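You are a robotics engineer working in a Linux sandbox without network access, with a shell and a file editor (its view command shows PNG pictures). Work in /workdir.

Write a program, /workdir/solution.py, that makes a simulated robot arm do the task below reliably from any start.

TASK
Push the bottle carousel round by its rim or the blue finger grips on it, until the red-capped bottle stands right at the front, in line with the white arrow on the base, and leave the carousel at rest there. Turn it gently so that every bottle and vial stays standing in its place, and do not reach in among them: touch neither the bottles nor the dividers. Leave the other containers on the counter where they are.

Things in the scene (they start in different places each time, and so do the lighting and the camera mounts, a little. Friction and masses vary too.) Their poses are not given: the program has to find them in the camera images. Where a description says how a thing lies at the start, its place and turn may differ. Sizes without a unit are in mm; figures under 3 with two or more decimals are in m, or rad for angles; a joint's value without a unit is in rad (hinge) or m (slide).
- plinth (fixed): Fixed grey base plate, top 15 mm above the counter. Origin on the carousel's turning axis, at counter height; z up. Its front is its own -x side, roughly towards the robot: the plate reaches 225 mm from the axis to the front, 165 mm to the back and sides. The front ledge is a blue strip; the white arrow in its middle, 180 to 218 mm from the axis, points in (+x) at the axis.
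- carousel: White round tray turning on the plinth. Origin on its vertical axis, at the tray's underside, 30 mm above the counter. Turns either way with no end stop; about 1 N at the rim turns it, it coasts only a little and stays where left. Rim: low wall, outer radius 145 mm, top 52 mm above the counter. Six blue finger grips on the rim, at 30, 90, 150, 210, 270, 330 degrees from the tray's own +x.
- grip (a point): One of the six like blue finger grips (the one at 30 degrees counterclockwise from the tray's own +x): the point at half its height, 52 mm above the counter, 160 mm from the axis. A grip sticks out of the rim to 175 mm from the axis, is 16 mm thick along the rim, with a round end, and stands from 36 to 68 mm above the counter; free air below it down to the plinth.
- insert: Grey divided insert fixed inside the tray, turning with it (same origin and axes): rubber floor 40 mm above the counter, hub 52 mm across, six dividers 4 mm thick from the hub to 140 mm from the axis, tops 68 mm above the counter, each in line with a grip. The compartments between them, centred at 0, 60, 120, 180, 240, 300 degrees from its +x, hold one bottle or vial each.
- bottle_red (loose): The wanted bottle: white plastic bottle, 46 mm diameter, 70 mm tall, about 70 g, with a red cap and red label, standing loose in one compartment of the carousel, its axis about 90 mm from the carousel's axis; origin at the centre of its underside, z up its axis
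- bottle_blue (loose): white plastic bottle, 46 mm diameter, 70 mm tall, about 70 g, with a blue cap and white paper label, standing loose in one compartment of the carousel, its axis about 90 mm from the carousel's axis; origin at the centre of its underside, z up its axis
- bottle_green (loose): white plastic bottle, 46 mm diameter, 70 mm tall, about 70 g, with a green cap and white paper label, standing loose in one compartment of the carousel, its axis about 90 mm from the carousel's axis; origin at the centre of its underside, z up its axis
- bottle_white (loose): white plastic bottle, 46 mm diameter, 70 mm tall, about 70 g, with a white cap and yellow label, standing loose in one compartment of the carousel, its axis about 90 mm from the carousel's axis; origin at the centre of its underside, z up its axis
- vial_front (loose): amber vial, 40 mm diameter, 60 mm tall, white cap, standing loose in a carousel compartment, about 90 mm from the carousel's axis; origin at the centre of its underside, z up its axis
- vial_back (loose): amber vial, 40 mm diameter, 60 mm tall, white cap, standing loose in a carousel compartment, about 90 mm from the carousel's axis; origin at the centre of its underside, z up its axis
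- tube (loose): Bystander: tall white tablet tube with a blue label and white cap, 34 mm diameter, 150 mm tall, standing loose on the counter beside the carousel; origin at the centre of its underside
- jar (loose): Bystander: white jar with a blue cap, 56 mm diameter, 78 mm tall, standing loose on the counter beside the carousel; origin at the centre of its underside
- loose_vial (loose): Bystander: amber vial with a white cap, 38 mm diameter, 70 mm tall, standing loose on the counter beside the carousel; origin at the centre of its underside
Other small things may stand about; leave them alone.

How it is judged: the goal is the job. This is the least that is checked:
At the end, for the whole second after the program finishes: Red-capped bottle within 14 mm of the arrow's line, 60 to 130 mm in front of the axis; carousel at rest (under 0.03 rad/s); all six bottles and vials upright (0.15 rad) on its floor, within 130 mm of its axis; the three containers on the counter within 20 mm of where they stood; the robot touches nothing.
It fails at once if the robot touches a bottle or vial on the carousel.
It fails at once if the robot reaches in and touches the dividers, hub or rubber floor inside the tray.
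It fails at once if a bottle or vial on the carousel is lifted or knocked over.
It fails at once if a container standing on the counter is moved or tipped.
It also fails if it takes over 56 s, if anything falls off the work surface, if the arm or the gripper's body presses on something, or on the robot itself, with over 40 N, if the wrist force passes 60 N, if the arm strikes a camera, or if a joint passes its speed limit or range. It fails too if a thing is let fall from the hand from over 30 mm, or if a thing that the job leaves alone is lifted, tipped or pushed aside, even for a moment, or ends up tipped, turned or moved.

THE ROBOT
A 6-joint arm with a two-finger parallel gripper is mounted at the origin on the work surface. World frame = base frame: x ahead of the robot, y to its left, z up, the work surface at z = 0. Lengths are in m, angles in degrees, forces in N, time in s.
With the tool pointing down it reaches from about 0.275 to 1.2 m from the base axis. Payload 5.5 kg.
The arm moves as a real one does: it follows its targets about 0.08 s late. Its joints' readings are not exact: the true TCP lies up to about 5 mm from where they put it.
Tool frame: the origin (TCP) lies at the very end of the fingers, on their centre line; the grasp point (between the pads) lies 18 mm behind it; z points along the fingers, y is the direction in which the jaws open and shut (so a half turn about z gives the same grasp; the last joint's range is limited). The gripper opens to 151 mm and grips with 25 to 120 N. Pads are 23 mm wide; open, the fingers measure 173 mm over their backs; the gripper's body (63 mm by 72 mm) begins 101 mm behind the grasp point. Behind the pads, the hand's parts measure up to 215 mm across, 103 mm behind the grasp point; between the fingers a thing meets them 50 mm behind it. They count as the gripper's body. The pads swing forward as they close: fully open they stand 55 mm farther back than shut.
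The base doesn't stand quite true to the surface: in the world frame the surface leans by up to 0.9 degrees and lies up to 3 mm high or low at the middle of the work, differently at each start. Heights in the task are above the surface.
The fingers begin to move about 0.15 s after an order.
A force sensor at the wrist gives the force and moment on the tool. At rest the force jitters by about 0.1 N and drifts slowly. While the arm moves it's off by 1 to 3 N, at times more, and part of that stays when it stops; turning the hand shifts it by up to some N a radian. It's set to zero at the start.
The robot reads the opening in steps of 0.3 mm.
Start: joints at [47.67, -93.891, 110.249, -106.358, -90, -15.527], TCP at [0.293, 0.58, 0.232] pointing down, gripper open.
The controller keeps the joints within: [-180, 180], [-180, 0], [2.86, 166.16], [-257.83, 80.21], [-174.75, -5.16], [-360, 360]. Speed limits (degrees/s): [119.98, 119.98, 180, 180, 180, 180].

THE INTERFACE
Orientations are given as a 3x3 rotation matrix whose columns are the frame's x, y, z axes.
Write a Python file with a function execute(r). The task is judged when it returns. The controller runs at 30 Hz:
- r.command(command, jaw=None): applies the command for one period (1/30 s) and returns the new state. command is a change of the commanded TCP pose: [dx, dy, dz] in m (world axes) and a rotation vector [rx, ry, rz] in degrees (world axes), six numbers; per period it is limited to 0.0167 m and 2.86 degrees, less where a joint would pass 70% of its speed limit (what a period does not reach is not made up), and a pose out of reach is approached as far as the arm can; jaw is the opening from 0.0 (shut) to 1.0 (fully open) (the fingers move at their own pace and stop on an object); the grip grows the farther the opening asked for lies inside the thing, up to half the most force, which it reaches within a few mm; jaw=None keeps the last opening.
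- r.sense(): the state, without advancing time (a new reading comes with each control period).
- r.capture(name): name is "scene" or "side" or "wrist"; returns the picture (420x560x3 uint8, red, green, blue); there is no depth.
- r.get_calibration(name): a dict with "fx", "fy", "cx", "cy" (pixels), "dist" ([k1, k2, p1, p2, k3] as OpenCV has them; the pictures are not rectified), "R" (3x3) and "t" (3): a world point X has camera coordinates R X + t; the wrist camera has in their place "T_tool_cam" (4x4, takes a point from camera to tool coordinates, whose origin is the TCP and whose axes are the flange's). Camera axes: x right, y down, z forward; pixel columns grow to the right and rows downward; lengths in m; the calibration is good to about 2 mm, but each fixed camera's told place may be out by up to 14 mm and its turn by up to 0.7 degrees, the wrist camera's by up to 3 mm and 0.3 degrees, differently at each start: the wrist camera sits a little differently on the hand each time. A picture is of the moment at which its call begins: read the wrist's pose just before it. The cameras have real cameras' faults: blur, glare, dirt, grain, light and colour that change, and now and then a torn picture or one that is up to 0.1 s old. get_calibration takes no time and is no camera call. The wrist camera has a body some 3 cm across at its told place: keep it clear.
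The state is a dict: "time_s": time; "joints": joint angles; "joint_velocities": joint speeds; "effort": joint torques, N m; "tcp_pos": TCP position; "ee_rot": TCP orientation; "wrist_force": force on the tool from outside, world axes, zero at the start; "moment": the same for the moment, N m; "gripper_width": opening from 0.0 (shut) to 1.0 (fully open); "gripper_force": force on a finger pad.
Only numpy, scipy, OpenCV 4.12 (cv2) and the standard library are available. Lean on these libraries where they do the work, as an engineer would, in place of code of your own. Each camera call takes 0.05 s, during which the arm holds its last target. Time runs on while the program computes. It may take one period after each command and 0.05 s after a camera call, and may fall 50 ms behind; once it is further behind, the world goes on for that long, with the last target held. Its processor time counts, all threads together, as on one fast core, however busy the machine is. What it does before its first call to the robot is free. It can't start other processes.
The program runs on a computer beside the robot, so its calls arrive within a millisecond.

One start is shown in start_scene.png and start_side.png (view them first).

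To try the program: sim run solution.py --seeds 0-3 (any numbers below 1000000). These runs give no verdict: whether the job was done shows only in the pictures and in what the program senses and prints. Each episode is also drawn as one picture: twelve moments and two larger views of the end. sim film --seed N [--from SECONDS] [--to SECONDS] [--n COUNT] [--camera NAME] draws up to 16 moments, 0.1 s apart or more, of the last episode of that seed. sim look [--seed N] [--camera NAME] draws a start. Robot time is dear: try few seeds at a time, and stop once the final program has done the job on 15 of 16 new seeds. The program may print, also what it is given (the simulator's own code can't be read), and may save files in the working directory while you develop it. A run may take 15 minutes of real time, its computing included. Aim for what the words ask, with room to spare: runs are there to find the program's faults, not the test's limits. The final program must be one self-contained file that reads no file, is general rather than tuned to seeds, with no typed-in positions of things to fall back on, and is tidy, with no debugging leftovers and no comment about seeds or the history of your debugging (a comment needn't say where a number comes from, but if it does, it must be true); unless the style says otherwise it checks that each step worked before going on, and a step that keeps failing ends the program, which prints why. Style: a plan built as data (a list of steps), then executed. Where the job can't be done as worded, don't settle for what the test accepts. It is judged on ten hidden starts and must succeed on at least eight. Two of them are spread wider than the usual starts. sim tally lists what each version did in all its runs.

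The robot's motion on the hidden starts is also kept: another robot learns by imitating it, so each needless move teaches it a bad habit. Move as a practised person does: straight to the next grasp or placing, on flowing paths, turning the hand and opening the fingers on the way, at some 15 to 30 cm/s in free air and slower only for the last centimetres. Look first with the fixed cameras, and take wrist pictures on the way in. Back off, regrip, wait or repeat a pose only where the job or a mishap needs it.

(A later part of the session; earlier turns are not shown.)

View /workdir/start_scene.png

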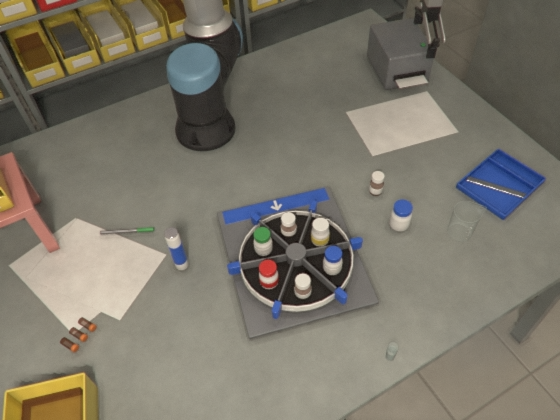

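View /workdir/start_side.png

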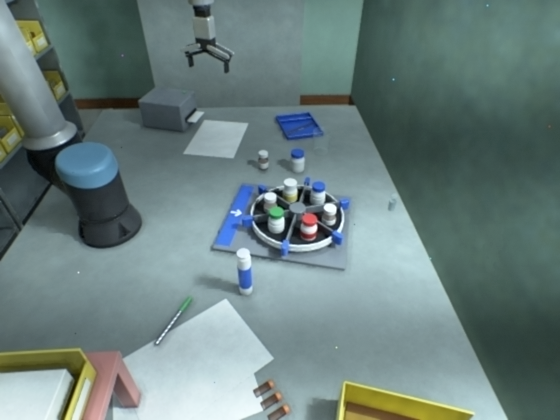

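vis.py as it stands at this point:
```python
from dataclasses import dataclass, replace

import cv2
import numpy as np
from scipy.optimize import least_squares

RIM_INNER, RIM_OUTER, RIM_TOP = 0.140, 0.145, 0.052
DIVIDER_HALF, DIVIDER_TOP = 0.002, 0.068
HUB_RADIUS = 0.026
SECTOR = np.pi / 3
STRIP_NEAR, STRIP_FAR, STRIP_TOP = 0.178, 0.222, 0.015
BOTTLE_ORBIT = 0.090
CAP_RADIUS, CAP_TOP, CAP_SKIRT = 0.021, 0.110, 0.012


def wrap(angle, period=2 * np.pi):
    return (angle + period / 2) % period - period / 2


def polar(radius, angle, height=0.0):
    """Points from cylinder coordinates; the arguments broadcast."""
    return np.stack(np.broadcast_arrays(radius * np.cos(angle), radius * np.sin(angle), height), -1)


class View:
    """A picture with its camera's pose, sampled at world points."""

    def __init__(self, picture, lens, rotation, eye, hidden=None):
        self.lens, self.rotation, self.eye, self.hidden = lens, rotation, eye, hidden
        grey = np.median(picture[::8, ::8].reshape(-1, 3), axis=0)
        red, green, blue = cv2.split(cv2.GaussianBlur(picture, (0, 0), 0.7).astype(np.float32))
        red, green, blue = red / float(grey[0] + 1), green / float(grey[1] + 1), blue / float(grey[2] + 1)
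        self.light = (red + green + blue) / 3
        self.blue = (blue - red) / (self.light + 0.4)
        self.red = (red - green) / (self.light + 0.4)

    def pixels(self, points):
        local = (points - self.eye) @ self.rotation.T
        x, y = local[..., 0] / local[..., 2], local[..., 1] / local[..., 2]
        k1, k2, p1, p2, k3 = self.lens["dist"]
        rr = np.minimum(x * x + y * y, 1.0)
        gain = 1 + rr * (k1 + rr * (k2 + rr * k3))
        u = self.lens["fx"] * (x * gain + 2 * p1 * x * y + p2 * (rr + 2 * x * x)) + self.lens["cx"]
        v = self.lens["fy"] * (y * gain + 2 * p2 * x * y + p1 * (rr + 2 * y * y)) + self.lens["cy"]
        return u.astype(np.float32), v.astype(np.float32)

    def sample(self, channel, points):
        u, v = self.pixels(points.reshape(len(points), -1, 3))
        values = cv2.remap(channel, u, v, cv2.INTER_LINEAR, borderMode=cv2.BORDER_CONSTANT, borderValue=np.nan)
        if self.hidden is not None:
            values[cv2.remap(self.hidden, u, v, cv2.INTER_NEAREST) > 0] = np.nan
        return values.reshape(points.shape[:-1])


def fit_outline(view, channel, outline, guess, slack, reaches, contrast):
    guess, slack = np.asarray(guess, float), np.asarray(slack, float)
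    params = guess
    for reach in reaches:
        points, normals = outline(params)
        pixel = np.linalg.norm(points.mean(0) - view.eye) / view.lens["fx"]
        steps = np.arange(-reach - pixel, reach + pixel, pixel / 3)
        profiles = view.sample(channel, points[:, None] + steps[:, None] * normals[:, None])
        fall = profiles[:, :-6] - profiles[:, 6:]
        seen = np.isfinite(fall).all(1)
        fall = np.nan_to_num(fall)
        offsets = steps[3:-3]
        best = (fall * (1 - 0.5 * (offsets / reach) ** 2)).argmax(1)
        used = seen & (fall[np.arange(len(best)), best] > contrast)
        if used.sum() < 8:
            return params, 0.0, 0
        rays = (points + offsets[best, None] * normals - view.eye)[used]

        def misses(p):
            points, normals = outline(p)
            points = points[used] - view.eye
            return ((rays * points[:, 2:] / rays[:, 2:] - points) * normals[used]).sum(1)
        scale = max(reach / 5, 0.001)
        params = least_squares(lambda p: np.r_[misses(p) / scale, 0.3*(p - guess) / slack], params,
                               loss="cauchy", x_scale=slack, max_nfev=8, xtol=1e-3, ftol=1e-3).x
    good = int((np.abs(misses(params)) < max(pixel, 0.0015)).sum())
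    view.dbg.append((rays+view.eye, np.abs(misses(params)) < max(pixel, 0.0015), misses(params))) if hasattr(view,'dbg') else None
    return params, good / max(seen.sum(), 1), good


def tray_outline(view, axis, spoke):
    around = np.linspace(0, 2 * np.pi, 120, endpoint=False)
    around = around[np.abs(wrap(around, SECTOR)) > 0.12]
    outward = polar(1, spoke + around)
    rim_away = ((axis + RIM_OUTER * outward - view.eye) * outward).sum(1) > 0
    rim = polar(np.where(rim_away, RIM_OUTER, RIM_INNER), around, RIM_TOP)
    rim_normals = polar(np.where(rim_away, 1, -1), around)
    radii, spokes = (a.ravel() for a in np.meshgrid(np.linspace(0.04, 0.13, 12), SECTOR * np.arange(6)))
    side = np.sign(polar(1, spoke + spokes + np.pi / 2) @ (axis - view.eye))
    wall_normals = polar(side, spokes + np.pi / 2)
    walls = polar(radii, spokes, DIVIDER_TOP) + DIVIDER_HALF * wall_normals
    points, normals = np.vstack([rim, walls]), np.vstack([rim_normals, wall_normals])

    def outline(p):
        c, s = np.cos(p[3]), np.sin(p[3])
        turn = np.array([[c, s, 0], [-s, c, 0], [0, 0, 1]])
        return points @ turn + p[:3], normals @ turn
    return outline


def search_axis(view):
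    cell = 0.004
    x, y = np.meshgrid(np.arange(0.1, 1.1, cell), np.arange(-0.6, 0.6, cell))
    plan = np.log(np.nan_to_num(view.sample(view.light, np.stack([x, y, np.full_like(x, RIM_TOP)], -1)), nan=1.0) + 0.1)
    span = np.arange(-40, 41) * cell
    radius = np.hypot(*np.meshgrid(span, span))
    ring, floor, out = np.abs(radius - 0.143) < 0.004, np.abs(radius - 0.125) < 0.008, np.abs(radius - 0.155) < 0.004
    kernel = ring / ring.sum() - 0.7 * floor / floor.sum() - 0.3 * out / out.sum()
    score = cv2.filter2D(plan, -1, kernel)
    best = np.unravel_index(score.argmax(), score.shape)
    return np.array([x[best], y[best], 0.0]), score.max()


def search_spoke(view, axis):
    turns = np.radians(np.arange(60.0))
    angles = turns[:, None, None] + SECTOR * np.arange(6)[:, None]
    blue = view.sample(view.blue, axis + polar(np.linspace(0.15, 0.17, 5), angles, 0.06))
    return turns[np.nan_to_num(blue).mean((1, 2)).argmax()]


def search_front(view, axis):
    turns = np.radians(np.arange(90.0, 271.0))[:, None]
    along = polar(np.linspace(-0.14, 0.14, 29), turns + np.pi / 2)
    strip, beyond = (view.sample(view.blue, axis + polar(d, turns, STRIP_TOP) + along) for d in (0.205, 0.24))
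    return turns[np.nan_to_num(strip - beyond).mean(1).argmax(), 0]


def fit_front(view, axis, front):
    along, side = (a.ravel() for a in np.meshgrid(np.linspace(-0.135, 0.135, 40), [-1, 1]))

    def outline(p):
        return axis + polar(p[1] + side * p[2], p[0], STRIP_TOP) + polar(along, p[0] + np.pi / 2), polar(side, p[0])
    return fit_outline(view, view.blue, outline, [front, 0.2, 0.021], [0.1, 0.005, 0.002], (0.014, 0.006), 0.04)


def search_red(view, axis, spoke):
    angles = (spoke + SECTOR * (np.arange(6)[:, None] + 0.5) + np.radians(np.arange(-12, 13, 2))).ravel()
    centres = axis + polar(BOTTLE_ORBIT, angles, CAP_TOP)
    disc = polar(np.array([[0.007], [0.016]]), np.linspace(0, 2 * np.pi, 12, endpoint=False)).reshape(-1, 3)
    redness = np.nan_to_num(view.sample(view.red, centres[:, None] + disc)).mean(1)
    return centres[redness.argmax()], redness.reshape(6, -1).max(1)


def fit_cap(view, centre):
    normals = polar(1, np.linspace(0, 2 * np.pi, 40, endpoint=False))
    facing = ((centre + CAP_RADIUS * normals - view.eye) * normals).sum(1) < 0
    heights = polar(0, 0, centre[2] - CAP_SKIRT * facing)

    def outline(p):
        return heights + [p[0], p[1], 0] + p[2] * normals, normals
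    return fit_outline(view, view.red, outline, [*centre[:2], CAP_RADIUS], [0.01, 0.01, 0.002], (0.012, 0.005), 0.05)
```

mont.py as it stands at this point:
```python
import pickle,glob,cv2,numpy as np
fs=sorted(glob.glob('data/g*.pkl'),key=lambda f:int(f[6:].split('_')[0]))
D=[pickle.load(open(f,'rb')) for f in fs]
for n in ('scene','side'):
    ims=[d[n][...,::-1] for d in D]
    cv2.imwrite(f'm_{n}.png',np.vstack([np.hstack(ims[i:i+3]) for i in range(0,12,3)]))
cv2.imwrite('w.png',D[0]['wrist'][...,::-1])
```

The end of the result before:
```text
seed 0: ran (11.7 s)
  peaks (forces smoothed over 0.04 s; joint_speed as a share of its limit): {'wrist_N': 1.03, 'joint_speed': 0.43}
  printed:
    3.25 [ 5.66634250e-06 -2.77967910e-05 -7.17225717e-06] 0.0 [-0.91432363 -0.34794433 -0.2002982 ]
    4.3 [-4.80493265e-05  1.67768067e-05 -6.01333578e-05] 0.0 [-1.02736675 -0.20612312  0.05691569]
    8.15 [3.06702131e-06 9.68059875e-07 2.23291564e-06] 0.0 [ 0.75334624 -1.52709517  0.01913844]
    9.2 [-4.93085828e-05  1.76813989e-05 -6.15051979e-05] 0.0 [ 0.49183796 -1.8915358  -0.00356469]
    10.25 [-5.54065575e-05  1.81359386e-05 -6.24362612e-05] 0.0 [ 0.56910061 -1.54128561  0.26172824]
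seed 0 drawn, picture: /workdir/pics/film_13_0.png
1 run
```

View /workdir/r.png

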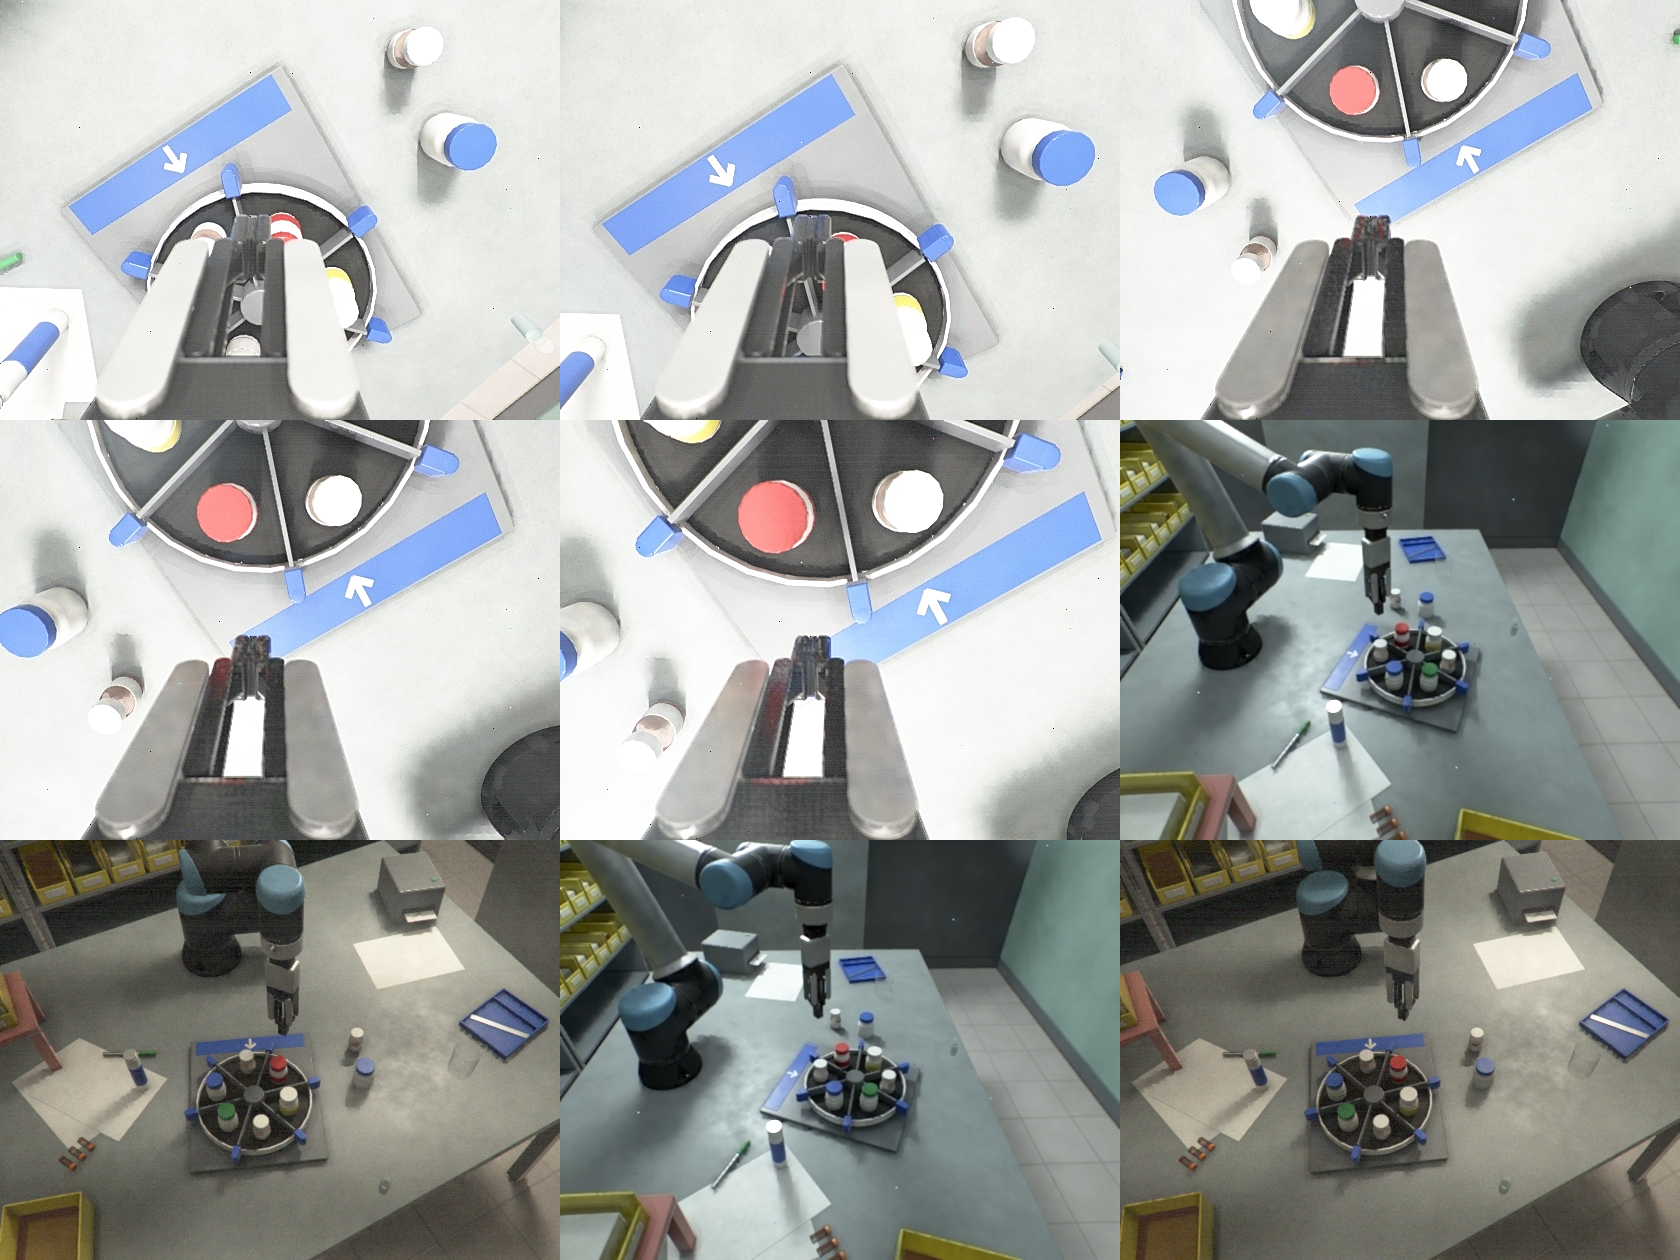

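```bash
cd /workdir; cat > t2.py <<'E'
from vis import *
import pickle
np.set_printoptions(precision=4,suppress=True,linewidth=200)
d=pickle.load(open('data/probe.pkl','rb'));T=d['cal']['T_tool_cam'];p0=d['p'];print(p0)
hid=np.zeros((420,560),'u1');cv2.fillPoly(hid,[np.array([[225,205],[285,205],[335,235],[385,420],[70,420],[175,235]])],1)
tiles=[]
for o in d['out']:
    s=o['s'];R=s['ee_rot']@T[:3,:3];v=View(o['wrist'],d['cal'],R.T,s['tcp_pos']+s['ee_rot']@T[:3,3],hid);v.dbg=[]
    p,q,g=fit_outline(v,v.light,tray_outline(v,p0[:3],p0[3]),p0,[.015,.015,.004,.03],(.02,.008,.003),.05)
    fr,qf,_=fit_front(v,p[:3],np.radians(158))
    c0,red=search_red(v,p[:3],p[3]); cp,qc,_=fit_cap(v,c0)
    print(p,q,g,np.degrees(fr[0]),fr[1:],qf,cp,qc,np.degrees(np.arctan2(cp[1]-p[1],cp[0]-p[0])-fr[0]))
    S=3;im=cv2.resize(o['wrist'][...,::-1],None,fx=S,fy=S,interpolation=cv2.INTER_CUBIC)
    for P,ok,_ in v.dbg:
        for u,w,o in zip(*v.pixels(P),ok): cv2.circle(im,(int(round(S*u+1)),int(round(S*w+1))),2,(0,200,0) if o else (255,0,255),-1)
    tiles.append(im)
cv2.imwrite('r.png',np.vstack([tiles[2][:800],tiles[4][:900]]))
E
python3 t2.py
```

View /workdir/r.png

```text
[ 0.5667 -0.1226  0.0233  0.3158]
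[ 0.561  -0.1261  0.0169  0.32  ] 0.5849056603773585 31 158.04187350438613 [0.1903 0.022 ] 1.0 [ 0.6335 -0.0728  0.021 ] 0.0 -121.70635399085165
[ 0.5511 -0.1213  0.0274  0.2871] 0.5102040816326531 25 158.0 [0.2   0.021] 0.0 [ 0.6253 -0.0704  0.021 ] 0.0 -123.55147768632789
[ 0.568  -0.1259 -0.0018  0.3243] 1.0 78 158.1645339889994 [0.1999 0.0231] 0.9863013698630136 [ 0.5345 -0.0391  0.021 ] 0.975 -47.07088525314541
[ 0.5681 -0.1259 -0.0017  0.3243] 1.0 70 158.1658626999375 [0.2001 0.0231] 0.9846153846153847 [ 0.534  -0.0389  0.0211] 1.0 -46.83050930903803
[ 0.568  -0.126  -0.0014  0.324 ] 1.0 63 158.2192442621354 [0.2   0.023] 0.9661016949152542 [ 0.5341 -0.0388  0.021 ] 1.0 -46.9688817315569
```

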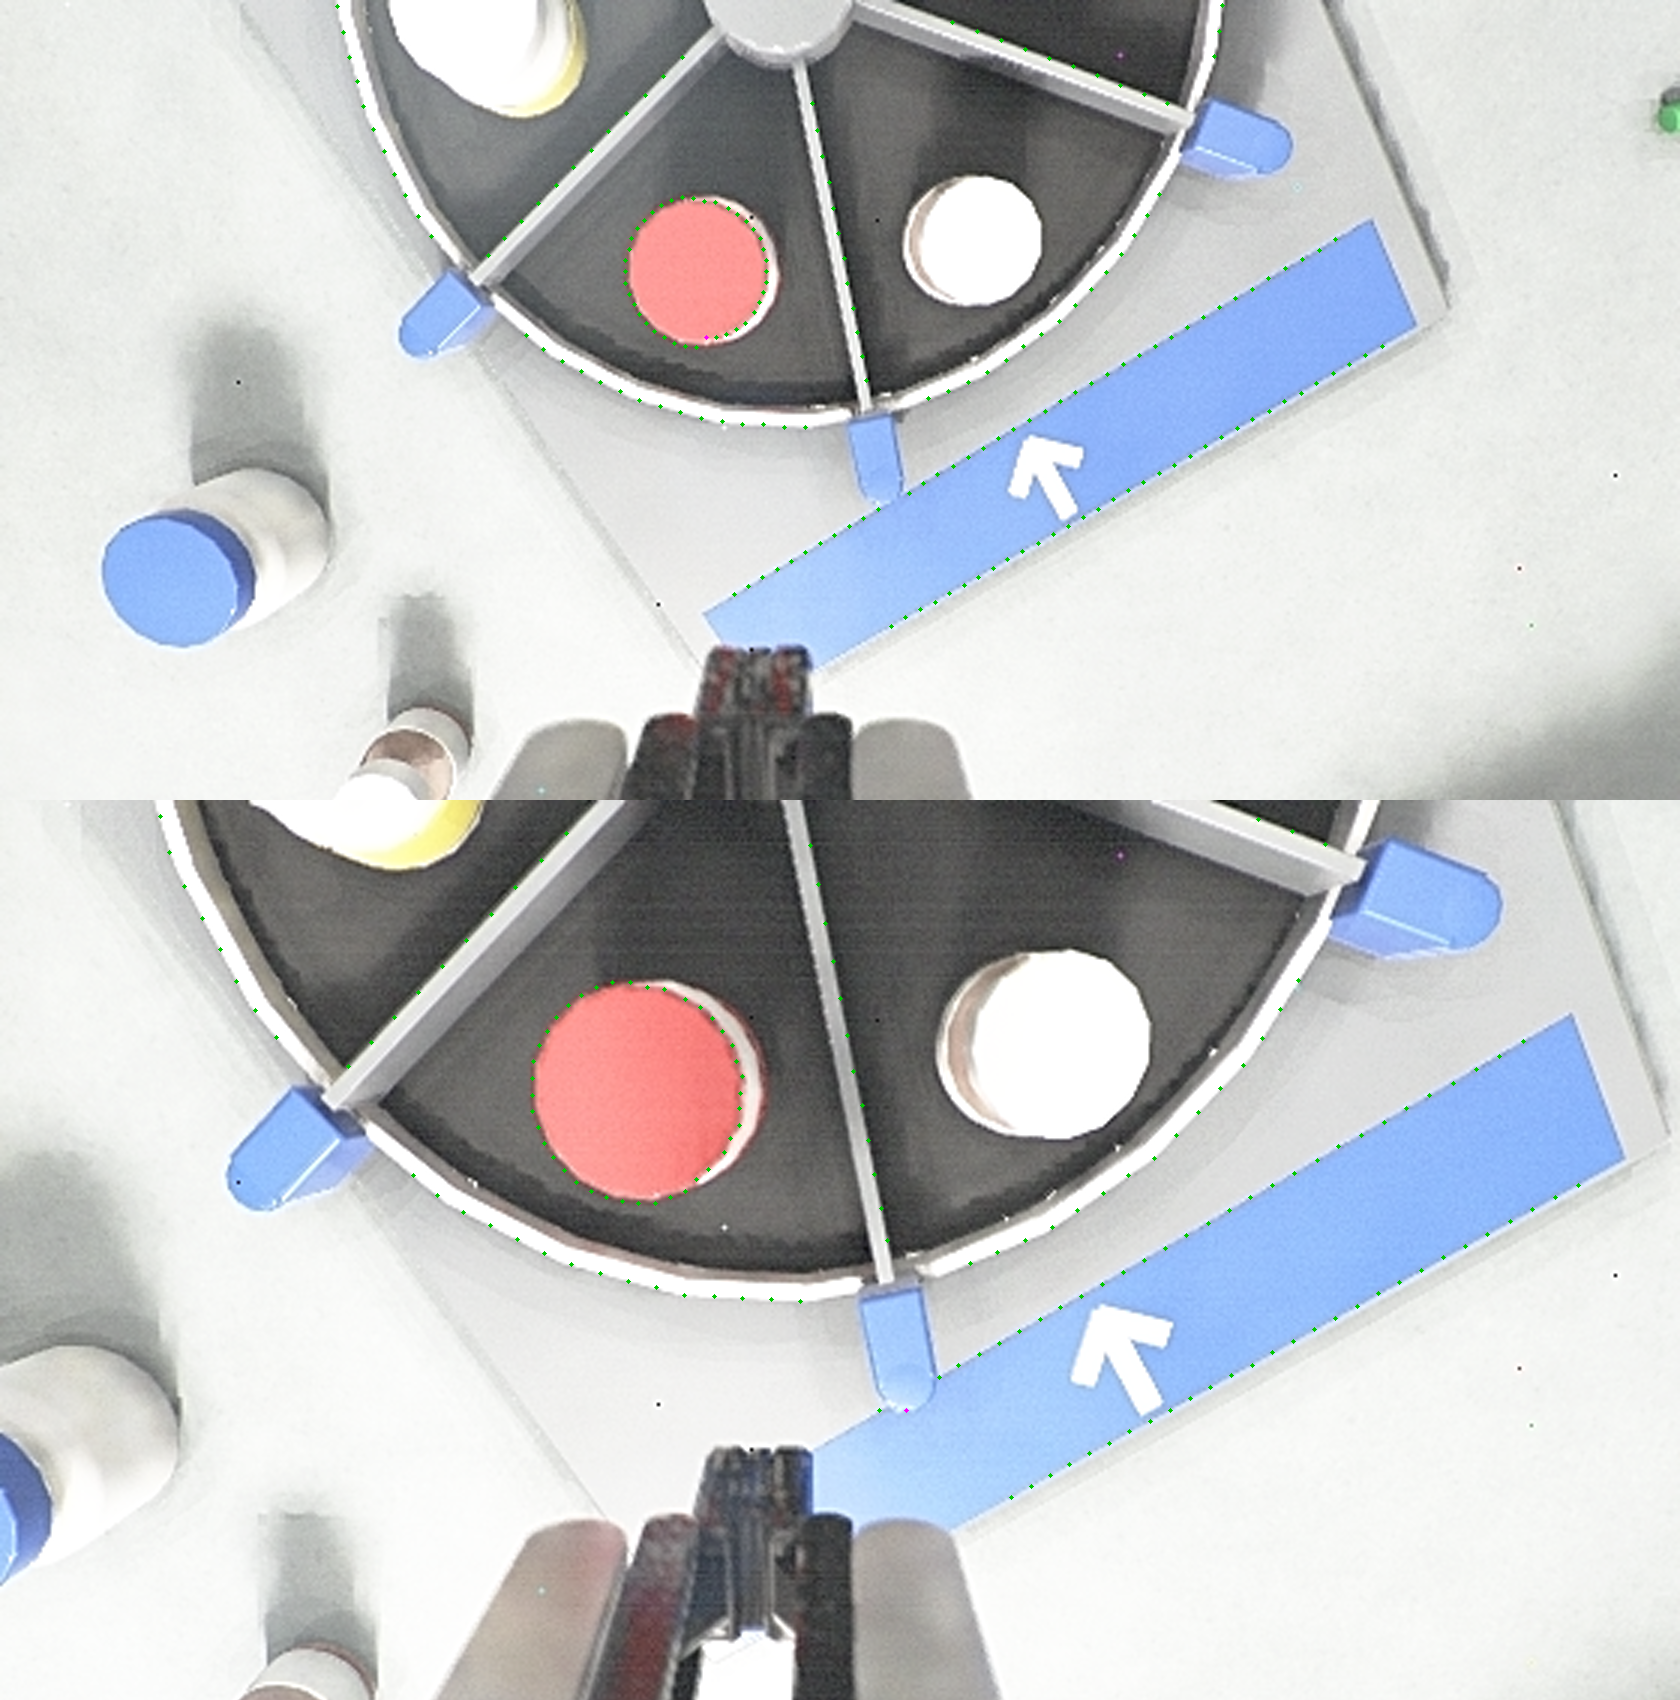

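```bash
cd /workdir; cat > solution.py <<'E'
"""Turn the bottle carousel until the red-capped bottle stands in line with the arrow.

The fixed cameras find the carousel, its front and the red cap.  The shut fingers
come down behind a blue grip next to the red bottle, the wrist camera refining the
pose on the way, and push that grip along its circle in one stroke.  The hand then
lifts off and the wrist camera checks the result.

Lengths are in m and angles in rad.  A hand pose is (x, y, z, yaw), tool pointing down.
"""
from dataclasses import dataclass, replace
from typing import Callable

import cv2
import numpy as np
from scipy.interpolate import BPoly, CubicHermiteSpline
from scipy.optimize import least_squares

# The carousel; heights are above the counter.
SECTOR = np.pi / 3
RIM_INNER, RIM_OUTER, RIM_TOP = 0.140, 0.145, 0.052
DIVIDER_HALF, DIVIDER_TOP = 0.002, 0.068
GRIP_HALF = 0.008
STRIP_MIDDLE, STRIP_HALF, STRIP_TOP = 0.200, 0.023, 0.015
BOTTLE_ORBIT, BOTTLE_RADIUS, LABEL_HEIGHT = 0.090, 0.023, 0.062
CAP_RADIUS, CAP_TOP, CAP_SKIRT = 0.021, 0.110, 0.010

# The hand and its paths.
FINGERS_HALF = 0.011            # half the thickness of the shut fingertips
PUSH_RADIUS = 0.166             # clear of the rim, yet on the grip's flat flank
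PUSH_HEIGHT = 0.042
CRUISE_HEIGHT = 0.21            # well over the tallest container
LOOK_HEIGHTS = (0.15, 0.11)     # wrist pictures on the way down, still over the grips
LIFT_HEIGHT = 0.17
ENTRY_GAP, TOUCH_GAP = 0.016, 0.006
MIN_REACH = 0.29

PERIOD = 1 / 30
CRUISE_SPEED, DESCENT_SPEED, PUSH_SPEED, TOUCH_SPEED = 0.28, 0.14, 0.12, 0.04
FREE_ACCEL, PUSH_ACCEL = 0.7, 0.2
YAW_RATE = 1.3
FORCE_LIMIT = 14.0

TOLERANCE = 0.006               # of the red cap from the arrow's line
MAX_FAILURES = 3


class StepFailed(Exception):
    """A step did not do what it should; the message says why."""


# ---------------------------------------------------------------- geometry

def wrap(angle, period=2 * np.pi):
    return (angle + period / 2) % period - period / 2


def polar(radius, angle, height=0.0):
    """Points from cylinder coordinates; the arguments broadcast."""
    return np.stack(np.broadcast_arrays(radius * np.cos(angle), radius * np.sin(angle), height), -1)


def bezier(*controls):
    return BPoly(np.array(controls)[:, None], [0, 1])(np.linspace(0, 1, 200))


def at_height(pose, height):
    return np.array([pose[0], pose[1], height, pose[3]])


@dataclass(frozen=True)
class Carousel:
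    """The carousel's pose; the angles are bearings from its axis in the world frame."""
    axis: np.ndarray
    compartment: float      # middle of the red bottle's compartment
    red: float              # the red cap
    front: float            # the arrow

    @property
    def turn(self):
        """The shorter turn that brings the red cap to the front."""
        return wrap(self.front - self.red)

    def turned(self, angle):
        return replace(self, compartment=self.compartment + angle, red=self.red + angle)

    def agrees_with(self, other, distance, angle):
        return (np.linalg.norm(self.axis[:2] - other.axis[:2]) < distance
                and abs(wrap(self.compartment - other.compartment)) < angle
                and abs(wrap(self.turn - other.turn)) < 2 * angle)


@dataclass(frozen=True)
class Stroke:
    """Which of the two grips beside the red bottle is pushed, and which way (each +1 or -1)."""
    side: int
    direction: int

    def pose(self, carousel, gap=0.0, turned=0.0):
        """The hand pose `gap` behind the grip once the carousel has turned by `turned`.

        The fingers lie flat to the grip's flank, with the wrist camera over the tray.
        """
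        bearing = carousel.compartment + self.side * SECTOR / 2 + turned
        behind = self.direction * (GRIP_HALF + FINGERS_HALF + gap)
        tip = carousel.axis + polar(PUSH_RADIUS, bearing) - polar(behind, bearing + np.pi / 2)
        return np.array([tip[0], tip[1], PUSH_HEIGHT, bearing - np.pi])

    def arc(self, carousel):
        """Hand poses from just short of the grip to the end of the turn."""
        run_up = -self.direction * TOUCH_GAP / PUSH_RADIUS
        return np.array([self.pose(carousel, turned=angle) for angle in np.linspace(run_up, carousel.turn, 200)])


# ---------------------------------------------------------------- vision

class View:
    """A picture as lightness, blueness and redness, which can be sampled at world points."""

    def __init__(self, picture, lens, rotation, eye):
        self.lens, self.rotation, self.eye = lens, rotation, eye
        grey = np.median(picture[::8, ::8].reshape(-1, 3), axis=0) + 1
        planes = cv2.split(cv2.GaussianBlur(picture.astype(np.float32), (0, 0), 0.7))
        red, green, blue = (plane / float(level) for plane, level in zip(planes, grey))
        self.light = (red + green + blue) / 3
        self.blue = (blue - red) / (self.light + 0.4)
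        self.red = (red - green) / (self.light + 0.4)

    @classmethod
    def fixed(cls, r, name):
        lens = r.get_calibration(name)
        return cls(r.capture(name), lens, lens["R"], -lens["R"].T @ lens["t"])

    @classmethod
    def wrist(cls, r):
        lens, state = r.get_calibration("wrist"), r.sense()
        mount, hand = lens["T_tool_cam"], state["ee_rot"]
        return cls(r.capture("wrist"), lens, (hand @ mount[:3, :3]).T, state["tcp_pos"] + hand @ mount[:3, 3])

    def sample(self, channel, points):
        """The channel's values at world points; NaN outside the picture."""
        local = (points.reshape(len(points), -1, 3) - self.eye) @ self.rotation.T
        x, y = local[..., 0] / local[..., 2], local[..., 1] / local[..., 2]
        k1, k2, p1, p2, k3 = self.lens["dist"]
        rr = np.minimum(x * x + y * y, 1.0)
        gain = 1 + rr * (k1 + rr * (k2 + rr * k3))
        u = self.lens["fx"] * (x * gain + 2 * p1 * x * y + p2 * (rr + 2 * x * x)) + self.lens["cx"]
        v = self.lens["fy"] * (y * gain + 2 * p2 * x * y + p1 * (rr + 2 * y * y)) + self.lens["cy"]
        values = cv2.remap(channel, u.astype(np.float32), v.astype(np.float32), cv2.INTER_LINEAR,
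                           borderMode=cv2.BORDER_CONSTANT, borderValue=np.nan)
        return values.reshape(points.shape[:-1])

    def evidence(self, channel, points):
        """Like sample, but zero outside the picture."""
        return np.nan_to_num(self.sample(channel, points))


def fit_outline(view, channel, outline, guess, slack, contrast, needed):
    """Fit a model's edges to the picture; None if fewer than `needed` points match.

    outline(params) gives edge points and the level normals along which the channel
    falls there; slack is how far each parameter may plausibly lie from the guess.
    """
    params = guess = np.asarray(guess, float)
    for reach in (0.012, 0.005):
        points, normals = outline(params)
        pixel = np.linalg.norm(points.mean(0) - view.eye) / view.lens["fx"]
        steps = np.arange(-reach - pixel, reach + pixel, pixel / 3)
        profiles = view.sample(channel, points[:, None] + steps[:, None] * normals[:, None])
        fall, offsets = np.nan_to_num(profiles[:, :-6] - profiles[:, 6:]), steps[3:-3]
        best = (fall * (1 - 0.5 * (offsets / reach) ** 2)).argmax(1)
        found = np.isfinite(profiles).all(1) & (fall[np.arange(len(best)), best] > contrast)
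        if found.sum() < needed:
            return None
        rays = (points + offsets[best, None] * normals - view.eye)[found]

        def misses(p):
            model, across = outline(p)
            model = model[found] - view.eye
            return ((rays * model[:, 2:] / rays[:, 2:] - model) * across[found]).sum(1)

        def residuals(p):
            scaled = misses(p) / (reach / 5)
            return np.r_[np.sign(scaled) * np.sqrt(np.log1p(scaled ** 2)), (p - guess) / slack]

        params = least_squares(residuals, params, x_scale=slack, max_nfev=10, ftol=1e-3).x
    return params if (np.abs(misses(params)) < max(pixel, 0.0015)).sum() >= needed else None


def tray_outline(view, axis, spoke):
    """The top edges of rim and dividers that face away from the camera, by (x, y, z, spoke)."""
    around = np.linspace(0, 2 * np.pi, 120, endpoint=False)
    around = around[np.abs(wrap(around, SECTOR)) > 0.12]
    outward = polar(1, spoke + around)
    far = ((axis + RIM_OUTER * outward - view.eye) * outward).sum(1) > 0
    rim = polar(np.where(far, RIM_OUTER, RIM_INNER), around, RIM_TOP)
    rim_normals = polar(np.where(far, 1, -1), around)
    radii, spokes = (a.ravel() for a in np.meshgrid(np.linspace(0.04, 0.13, 12), SECTOR * np.arange(6)))
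    away = np.sign(polar(1, spoke + spokes + np.pi / 2) @ (axis - view.eye))
    divider_normals = polar(away, spokes + np.pi / 2)
    dividers = polar(radii, spokes, DIVIDER_TOP) + DIVIDER_HALF * divider_normals
    points, normals = np.vstack([rim, dividers]), np.vstack([rim_normals, divider_normals])

    def outline(p):
        c, s = np.cos(p[3]), np.sin(p[3])
        rotation = np.array([[c, s, 0], [-s, c, 0], [0, 0, 1]])
        return points @ rotation + p[:3], normals @ rotation
    return outline


def fit_tray(view, axis, spoke, height_slack, needed):
    """The tray's (x, y, z, bearing of a divider), or None."""
    return fit_outline(view, view.light, tray_outline(view, axis, spoke), [*axis, spoke],
                       [0.01, 0.01, height_slack, 0.05], 0.06, needed)


def fit_front(view, axis, front):
    """The arrow's bearing, square to the blue strip's long edges, or None."""
    along, side = (a.ravel() for a in np.meshgrid(np.linspace(-0.135, 0.135, 40), [-1, 1]))

    def outline(p):
        middle = axis + polar(p[1] + side * p[2], p[0], STRIP_TOP)
        return middle + polar(along, p[0] + np.pi / 2), polar(side, p[0])
    fit = fit_outline(view, view.blue, outline, [front, STRIP_MIDDLE, STRIP_HALF], [0.1, 0.005, 0.002], 0.04, 40)
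    return None if fit is None else fit[0]


def search_red(view, axis, compartment):
    """The reddest bottle-shaped spot in a compartment: its redness and its cap's centre."""
    radii, angles = (a.ravel() for a in np.meshgrid([-0.006, 0, 0.006], np.radians(np.arange(-12, 13, 2))))
    feet = axis + polar(BOTTLE_ORBIT + radii, compartment + angles)
    cap = polar(np.array([[0.008], [0.017]]), np.linspace(0, 2 * np.pi, 12, endpoint=False), CAP_TOP).reshape(-1, 3)
    sight = view.eye - feet.mean(0)
    label = polar(BOTTLE_RADIUS, np.arctan2(sight[1], sight[0]) + np.linspace(-0.8, 0.8, 8), LABEL_HEIGHT)
    redness = view.evidence(view.red, feet[:, None] + np.vstack([cap, label])).mean(1)
    return redness.max(), feet[redness.argmax()] + [0, 0, CAP_TOP]


def fit_red(view, axis, compartment):
    """The red cap's bearing, or None if that compartment shows no red cap."""
    redness, centre = search_red(view, axis, compartment)
    if redness < 0.08:
        return None
    normals = polar(1, np.linspace(0, 2 * np.pi, 40, endpoint=False))
    near = ((centre + CAP_RADIUS * normals - view.eye) * normals).sum(1) < 0
    heights = centre[2] - CAP_SKIRT * near

    def outline(p):
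        return np.stack(np.broadcast_arrays(p[0], p[1], heights), -1) + p[2] * normals, normals
    fit = fit_outline(view, view.red, outline, [*centre[:2], CAP_RADIUS], [0.01, 0.01, 0.001], 0.04, 26)
    if fit is None:
        return None
    return compartment + wrap(np.arctan2(fit[1] - axis[1], fit[0] - axis[0]) - compartment)


def search_tray(view):
    """Search the whole counter for a bright ring round a dark floor, then for its blue grips."""
    cell = 0.004
    x, y = np.meshgrid(np.arange(0.1, 1.1, cell), np.arange(-0.6, 0.6, cell))
    top_view = view.sample(view.light, np.stack(np.broadcast_arrays(x, y, RIM_TOP), -1))
    span = cell * np.arange(-40, 41)
    radius = np.hypot(*np.meshgrid(span, span))
    rim, floor, outside = (np.abs(radius - middle) < half
                           for middle, half in ((0.143, 0.004), (0.125, 0.008), (0.155, 0.004)))
    kernel = rim / rim.sum() - 0.7 * floor / floor.sum() - 0.3 * outside / outside.sum()
    best = cv2.filter2D(np.log(np.nan_to_num(top_view, nan=1.0) + 0.1), -1, kernel).argmax()
    axis = np.array([x.flat[best], y.flat[best], 0.0])
    spokes = np.radians(np.arange(60.0))
    grips = polar(np.linspace(0.15, 0.17, 5), spokes[:, None, None] + SECTOR * np.arange(6)[:, None], 0.06)
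    return axis, spokes[view.evidence(view.blue, axis + grips).mean((1, 2)).argmax()]


def search_front(view, axis):
    """The bearing, on the robot's side of the axis, at which the blue strip lies."""
    fronts = np.radians(np.arange(90.0, 271.0))[:, None]
    along = polar(np.linspace(-0.14, 0.14, 29), fronts + np.pi / 2)
    strip, beyond = (view.evidence(view.blue, axis + polar(STRIP_MIDDLE + out, fronts, STRIP_TOP) + along)
                     for out in (0.005, 0.04))
    return fronts[(strip - beyond).mean(1).argmax(), 0]


def survey(view):
    """The carousel in a fixed camera's view, found with no guess, or None."""
    tray = fit_tray(view, *search_tray(view), height_slack=1e-4, needed=70)
    if tray is None:
        return None
    axis = tray[:3]
    front = fit_front(view, axis, search_front(view, axis))
    if front is None:
        return None
    compartments = front + wrap(tray[3] + SECTOR * (np.arange(6) + 0.5) - front)
    compartment = max(compartments, key=lambda bearing: search_red(view, axis, bearing)[0])
    red = fit_red(view, axis, compartment)
    return None if red is None else Carousel(axis, compartment, red, front)


def refine(view, guess):
    """The carousel in a wrist view, near the guess, or None.

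    Where the strip or the cap can't be made out, its bearing is carried over from the guess.
    """
    axis, spoke = guess.axis * [1, 1, 0], guess.compartment + SECTOR / 2
    points, normals = tray_outline(view, axis, spoke)([*axis, spoke])
    span = np.arange(-0.03, 0.031, 0.003)
    shifts = np.stack(np.meshgrid(span, span, 0.0), -1).reshape(-1, 1, 3)
    inside, outside = (view.sample(view.light, points + shifts + off * normals) for off in (-0.0025, 0.0025))
    match = np.clip(np.nan_to_num(inside - outside), -0.3, 0.3).sum(1)
    tray = fit_tray(view, axis + shifts[match.argmax(), 0], spoke, height_slack=0.008, needed=35)
    if tray is None:
        return None
    seen = replace(guess.turned(tray[3] - spoke), axis=tray[:3])
    front, red = fit_front(view, seen.axis, seen.front), fit_red(view, seen.axis, seen.compartment)
    return replace(seen, front=seen.front if front is None else front, red=seen.red if red is None else red)


# ---------------------------------------------------------------- motion

class Hand:
    """Leads the hand, fingers shut, along paths, carrying its speed from one into the next."""

    def __init__(self, r):
        state = r.sense()
        self.r = r
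        self.pose = np.r_[state["tcp_pos"], np.arctan2(state["ee_rot"][1, 0], state["ee_rot"][0, 0])]
        self.speed = 0.0

    def command(self, pose):
        change = pose - self.pose
        self.pose = pose
        return self.r.command([*change[:3], 0.0, 0.0, np.degrees(change[3])], jaw=0.0)

    def settle(self, periods=4):
        """Let the arm catch up with its target, and check that it has."""
        self.speed = 0.0
        for _ in range(periods):
            state = self.command(self.pose)
        if np.linalg.norm(state["tcp_pos"] - self.pose[:3]) > 0.005:
            self.pose = np.r_[state["tcp_pos"], self.pose[3]]
            raise StepFailed("the arm did not reach its target")

    def follow(self, path, limit, end_speed=0.0, accel=FREE_ACCEL, guarded=True):
        """Follow a path of poses within the speed limit (one for all, or one for each pose)."""
        along = np.r_[0, np.cumsum(np.linalg.norm(np.diff(path[:, :3], axis=0), axis=1) + 1e-9)]
        slope = np.gradient(path, along, axis=0)
        bend = np.linalg.norm(np.gradient(slope[:, :3], along, axis=0), axis=1)
        cap = np.minimum(limit, np.minimum(YAW_RATE / (np.abs(slope[:, 3]) + 1e-9), np.sqrt(accel / (bend + 1e-9))))
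        cap[0], cap[-1] = self.speed, end_speed
        gained = 2 * accel * along
        speeding_up = np.minimum.accumulate(cap ** 2 - gained) + gained
        slowing_down = np.minimum.accumulate((cap ** 2 + gained)[::-1])[::-1] - gained
        speed = np.sqrt(np.maximum(np.minimum(speeding_up, slowing_down), 0))
        times = np.r_[0, np.cumsum(2 * np.diff(along) / (speed[1:] + speed[:-1]))]
        ticks = np.linspace(0, times[-1], int(np.ceil(times[-1] / PERIOD)) + 1)[1:]
        progress = CubicHermiteSpline(times, along, speed)(ticks)

        unloaded = self.r.sense()["wrist_force"]
        for pose in np.stack([np.interp(progress, along, column) for column in path.T], -1):
            force = np.linalg.norm(self.command(pose)["wrist_force"] - unloaded)
            if guarded and force > FORCE_LIMIT:
                self.speed = 0.0
                raise StepFailed(f"the hand met {force:.0f} N of resistance")
        self.speed = speed[-1]


# ---------------------------------------------------------------- the steps

class Job:
    """The steps, and what they hand on to each other."""

    def __init__(self, r):
        self.r, self.hand = r, Hand(r)
        self.carousel = self.stroke = None

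    def find_carousel(self):
        """Use both fixed cameras if they agree, else one whose reading repeats."""
        readings = []
        for name in ("scene", "side") * 3:
            new = survey(View.fixed(self.r, name))
            if new is None:
                continue
            for old in readings:
                if new.agrees_with(old, 0.045, 0.06):
                    self.carousel = replace(old.turned(wrap(new.compartment - old.compartment) / 2),
                                            axis=(old.axis + new.axis) / 2,
                                            front=(old.front + new.front) / 2)
                    return
            readings.append(new)
        raise StepFailed("the fixed cameras gave no consistent view of the carousel and the red cap")

    def choose_stroke(self):
        """Of the two grips beside the red bottle, take the one the hand gets to sooner."""
        efforts = {}
        for side in (1, -1):
            stroke = Stroke(side, 1 if self.carousel.turn > 0 else -1)
            arc = stroke.arc(self.carousel)
            if np.linalg.norm(arc[:, :2], axis=1).min() > MIN_REACH:
                way = arc[0] - self.hand.pose
                efforts[stroke] = np.hypot(way[0], way[1]) / CRUISE_SPEED + abs(way[3]) / YAW_RATE
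        if not efforts:
            raise StepFailed("the carousel stands too near the robot's base")
        self.stroke = min(efforts, key=efforts.get)

    def entry(self, height):
        """The hand pose at that height over the free spot behind the grip."""
        return at_height(self.stroke.pose(self.carousel, ENTRY_GAP), height)

    def look(self):
        """Update the carousel from a wrist picture; the reading, or None."""
        reading = refine(View.wrist(self.r), self.carousel)
        self.carousel = reading or self.carousel
        return reading

    def confirm(self, earlier):
        """Look until two wrist pictures in a row agree, holding still if the first two do not."""
        for _ in range(5):
            reading = self.look()
            if reading and earlier and reading.agrees_with(earlier, 0.003, 0.02):
                return
            earlier = reading
            self.hand.settle()
        raise StepFailed("the wrist camera gave no steady view of the carousel")

    def approach(self):
        """Swing over to the grip and start down, correcting the aim from the wrist pictures."""
        hand, (upper, lower) = self.hand, LOOK_HEIGHTS
        corner = self.entry(CRUISE_HEIGHT)
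        hand.follow(bezier(hand.pose, corner, corner, self.entry(upper)), CRUISE_SPEED, DESCENT_SPEED)
        first = self.look()
        middle = (upper + lower) / 2
        path = bezier(hand.pose, at_height(hand.pose, middle), self.entry(middle), self.entry(lower))
        hand.follow(path, DESCENT_SPEED, DESCENT_SPEED)
        self.confirm(first)
        if self.r.sense()["gripper_width"] > 0.03:
            raise StepFailed("the fingers did not shut")

    def lower_behind_grip(self):
        hand = self.hand
        path = bezier(hand.pose, self.entry(hand.pose[2] - 0.01), self.entry(PUSH_HEIGHT), self.entry(PUSH_HEIGHT),
                      self.stroke.arc(self.carousel)[0])
        hand.follow(path, np.interp(path[:, 2], [PUSH_HEIGHT, LOOK_HEIGHTS[1]], [TOUCH_SPEED, DESCENT_SPEED]),
                    TOUCH_SPEED)

    def push_round(self):
        """Meet the grip slowly, lead it round, and ease to a stop so that the tray does not coast."""
        arc = self.stroke.arc(self.carousel)
        meeting = PUSH_RADIUS * np.abs(arc[:, 3] - arc[0, 3]) < 1.5 * TOUCH_GAP
        start_yaw = self.stroke.pose(self.carousel)[3]
        try:
            self.hand.follow(arc, np.where(meeting, TOUCH_SPEED, PUSH_SPEED), accel=PUSH_ACCEL)
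        finally:
            self.carousel = self.carousel.turned(self.hand.pose[3] - start_yaw)
        self.hand.settle(2)

    def lift_off(self):
        """Ease back from the grip and rise in one curve."""
        hand = self.hand
        back = hand.pose + np.r_[polar(self.stroke.direction * TOUCH_GAP, hand.pose[3] + np.pi / 2), 0.0]
        hand.follow(bezier(hand.pose, back, back, at_height(back, LIFT_HEIGHT)), CRUISE_SPEED, guarded=False)
        hand.settle(3)

    def check_result(self):
        """Two agreeing pictures show the tray at rest; the red cap must be on the arrow's line."""
        self.confirm(self.look())
        miss = BOTTLE_ORBIT * abs(self.carousel.turn)
        if miss > TOLERANCE:
            raise StepFailed(f"the red cap is {1000 * miss:.0f} mm off the arrow's line")
        print(f"Done: the red cap stands {1000 * miss:.1f} mm from the arrow's line.")


@dataclass(frozen=True)
class Step:
    name: str
    action: Callable[[Job], None]
    retry_from: str         # the step at which the plan is taken up again if this one fails


PLAN = [
    Step("find", Job.find_carousel, retry_from="find"),
    Step("choose", Job.choose_stroke, retry_from="find"),
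    Step("approach", Job.approach, retry_from="find"),
    Step("lower", Job.lower_behind_grip, retry_from="lift"),
    Step("push", Job.push_round, retry_from="lift"),
    Step("lift", Job.lift_off, retry_from="check"),
    Step("check", Job.check_result, retry_from="choose"),
]


def execute(r):
    job, names = Job(r), [step.name for step in PLAN]
    failures = dict.fromkeys(names, 0)
    index = 0
    while index < len(PLAN):
        step = PLAN[index]
        try:
            step.action(job)
            index += 1
        except StepFailed as why:
            print(f"Step '{step.name}' failed: {why}.")
            failures[step.name] += 1
            if failures[step.name] == MAX_FAILURES:
                print(f"Giving up: step '{step.name}' failed {MAX_FAILURES} times.")
                if job.hand.pose[2] < LOOK_HEIGHTS[1]:
                    job.lift_off()
                return
            index = names.index(step.retry_from)
E
cat > t3.py <<'E'
from solution import *
import pickle,glob,time
np.set_printoptions(precision=4,suppress=True,linewidth=200)
def show(c): return None if c is None else '%s comp %.1f off %.1f front %.1f turn %.1f'%(c.axis,*np.degrees([c.compartment,c.red-c.compartment,c.front,c.turn]))
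if __name__=='__main__':
  fs=sorted(glob.glob('data/g*.pkl'),key=lambda f:int(f[6:].split('_')[0]))
  for f in fs:
    d=pickle.load(open(f,'rb'))
    for n in('scene','side'):
        t0=time.process_time()
        c=d[n+'_cal']; v=View(d[n],c,c['R'],-c['R'].T@c['t']); k=survey(v); t=time.process_time()-t0
        if f==fs[0] and n=='scene': k0=k
        print(f[5:8],n[:2],show(k),'%.3f'%t, np.sort([search_red(v,k.axis,k.compartment+i*SECTOR)[0] for i in range(6)])[-2:])
  d=pickle.load(open('data/probe.pkl','rb'));T=d['cal']['T_tool_cam']
  for o in d['out'][2:]:
    s=o['s'];R=s['ee_rot']@T[:3,:3]
    for dx in ([0,0,0],[.02,.02,0],[-.025,.01,0]):
        t0=time.process_time()
        v=View(o['wrist'],d['cal'],R.T,s['tcp_pos']+s['ee_rot']@T[:3,3])
        print(show(refine(v,replace(k0,axis=k0.axis+dx).turned(dx[0]*2))),time.process_time()-t0)
E
python3 t3.py
cat > mk.sh <<'E'
# logging wrapper around solution.py for development
(cat solution.py; cat <<'P'

import pickle, os, time
_ex=execute
class _R:
    def __init__(s,r): s.r=r; s.log=[]; s.pics=[]
    def command(s,c,jaw=None):
        st=s.r.command(c,jaw=jaw); s.log.append((list(c),st)); return st
    def sense(s): return s.r.sense()
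    def get_calibration(s,n): return s.r.get_calibration(n)
    def capture(s,n):
        st=s.r.sense(); p=s.r.capture(n); s.pics.append((n,st,p,s.r.get_calibration(n))); return p
def _show(c): return None if c is None else '%s comp %.1f off %.1f front %.1f turn %.1f'%(np.round(c.axis,4),*np.degrees([c.compartment,c.red-c.compartment,c.front,c.turn]))
def _wrap(f):
    def g(*a):
        c=f(*a); print(f.__name__,'%.2f'%_w.sense()['time_s'],_show(c)); return c
    return g
survey=_wrap(survey); refine=_wrap(refine)
def execute(r):
    global _w
    _w=_R(r)
    try: _ex(_w)
    finally:
        tag='%d_%d'%(time.time(),os.getpid()); print('log',tag)
        pickle.dump(dict(log=_w.log,pics=_w.pics),open('/workdir/data/run_%s.pkl'%tag,'wb'))
P
) > dev.py
E
sh mk.sh
```

```text
g0_ sc [ 0.553  -0.1176  0.    ] comp 108.3 off 2.8 front 158.0 turn 46.9 0.045 [0.0407 0.5297]
g0_ si [ 0.5667 -0.1246  0.    ] comp 108.3 off 3.4 front 157.0 turn 45.4 0.024 [0.0434 0.4965]
g1_ sc [ 0.54   -0.0186  0.    ] comp 316.5 off -2.6 front 201.1 turn -112.8 0.021 [0.0084 0.4062]
g1_ si [ 0.5343 -0.0297 -0.    ] comp 315.8 off -4.4 front 200.7 turn -110.6 0.023 [0.1597 0.6117]
g2_ sc [0.5604 0.0922 0.    ] comp 261.2 off -5.4 front 162.1 turn -93.7 0.023 [0.0444 0.614 ]
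g2_ si [0.577  0.0937 0.    ] comp 261.3 off -6.6 front 162.2 turn -92.4 0.025 [0.0291 0.1759]
g3_ sc [ 0.564  -0.0236 -0.    ] comp 228.5 off -3.0 front 184.1 turn -41.5 0.025 [0.0603 0.6166]
g3_ si [ 0.5654 -0.0274 -0.    ] comp 228.2 off -3.4 front 183.5 turn -41.3 0.024 [0.153  0.6282]
g4_ sc [0.5703 0.1214 0.    ] comp 86.0 off 4.5 front 160.8 turn 70.3 0.022 [0.0636 0.6436]
g4_ si [0.5834 0.1171 0.    ] comp 85.7 off 5.5 front 160.6 turn 69.3 0.022 [0.0845 0.6508]
g5_ sc [ 0.5252 -0.0864  0.    ] comp 106.9 off 0.1 front 174.6 turn 67.6 0.025 [0.0296 0.4275]
g5_ si [ 0.5301 -0.0711  0.    ] comp 106.0 off 0.7 front 174.1 turn 67.4 0.021 [0.0762 0.6595]
g6_ sc [0.5901 0.1531 0.    ] comp 89.7 off 0.2 front 171.0 turn 81.1 0.022 [0.0326 0.4278]
g6_ si [0.5909 0.1753 0.    ] comp 89.8 off -0.2 front 170.9 turn 81.2 0.026 [0.0481 0.3824]
g7_ sc [ 0.5563 -0.0005  0.    ] comp 122.1 off 4.1 front 167.7 turn 41.6 0.023 [0.0116 0.6249]
g7_ si [ 0.5623 -0.0002  0.    ] comp 122.6 off 7.0 front 168.0 turn 38.5 0.022 [0.0468 0.5235]
g8_ sc [ 0.5576  0.108  -0.    ] comp 127.2 off -3.8 front 192.7 turn 69.4 0.021 [0.0506 0.6776]
g8_ si [ 0.5338  0.1025 -0.    ] comp 126.9 off -0.7 front 193.0 turn 66.9 0.025 [0.1188 0.5825]
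g9_ sc [ 0.5147 -0.1462  0.    ] comp 92.0 off -1.2 front 192.9 turn 102.2 0.023 [0.0808 0.5119]
g9_ si [ 0.5127 -0.1496 -0.    ] comp 92.2 off -1.1 front 193.5 turn 102.5 0.023 [0.0417 0.2602]
g10 sc [0.5779 0.0512 0.    ] comp 119.2 off 1.4 front 164.4 turn 43.8 0.022 [0.037  0.1952]
g10 si [0.5712 0.061  0.    ] comp 119.4 off 1.5 front 163.9 turn 43.1 0.024 [0.0374 0.4304]
g11 sc [ 0.5316 -0.1103 -0.    ] comp 21.6 off 1.2 front 158.4 turn 135.6 0.024 [0.0491 0.5564]
g11 si [ 0.5445 -0.0909  0.0001] comp 22.1 off -0.2 front 158.9 turn 137.1 0.021 [0.2123 0.5437]
[ 0.568  -0.1259 -0.002 ] comp 108.6 off 2.6 front 158.2 turn 47.0 0.031155135999999972
[ 0.568  -0.1258 -0.0021] comp 108.6 off 2.6 front 158.1 turn 47.0 0.019489312999999786
None 0.011718743999999948
[ 0.568  -0.126  -0.0017] comp 108.6 off 2.8 front 158.2 turn 46.8 0.01905910199999994
[ 0.568  -0.1259 -0.0018] comp 108.6 off 2.8 front 158.1 turn 46.8 0.01824482099999991
None 0.01088498299999996
[ 0.5679 -0.126  -0.0014] comp 108.5 off 2.7 front 158.2 turn 47.0 0.024222409000000056
[ 0.568  -0.126  -0.0014] comp 108.5 off 2.7 front 158.2 turn 46.9 0.022385995999999908
None 0.011272873000000017
```

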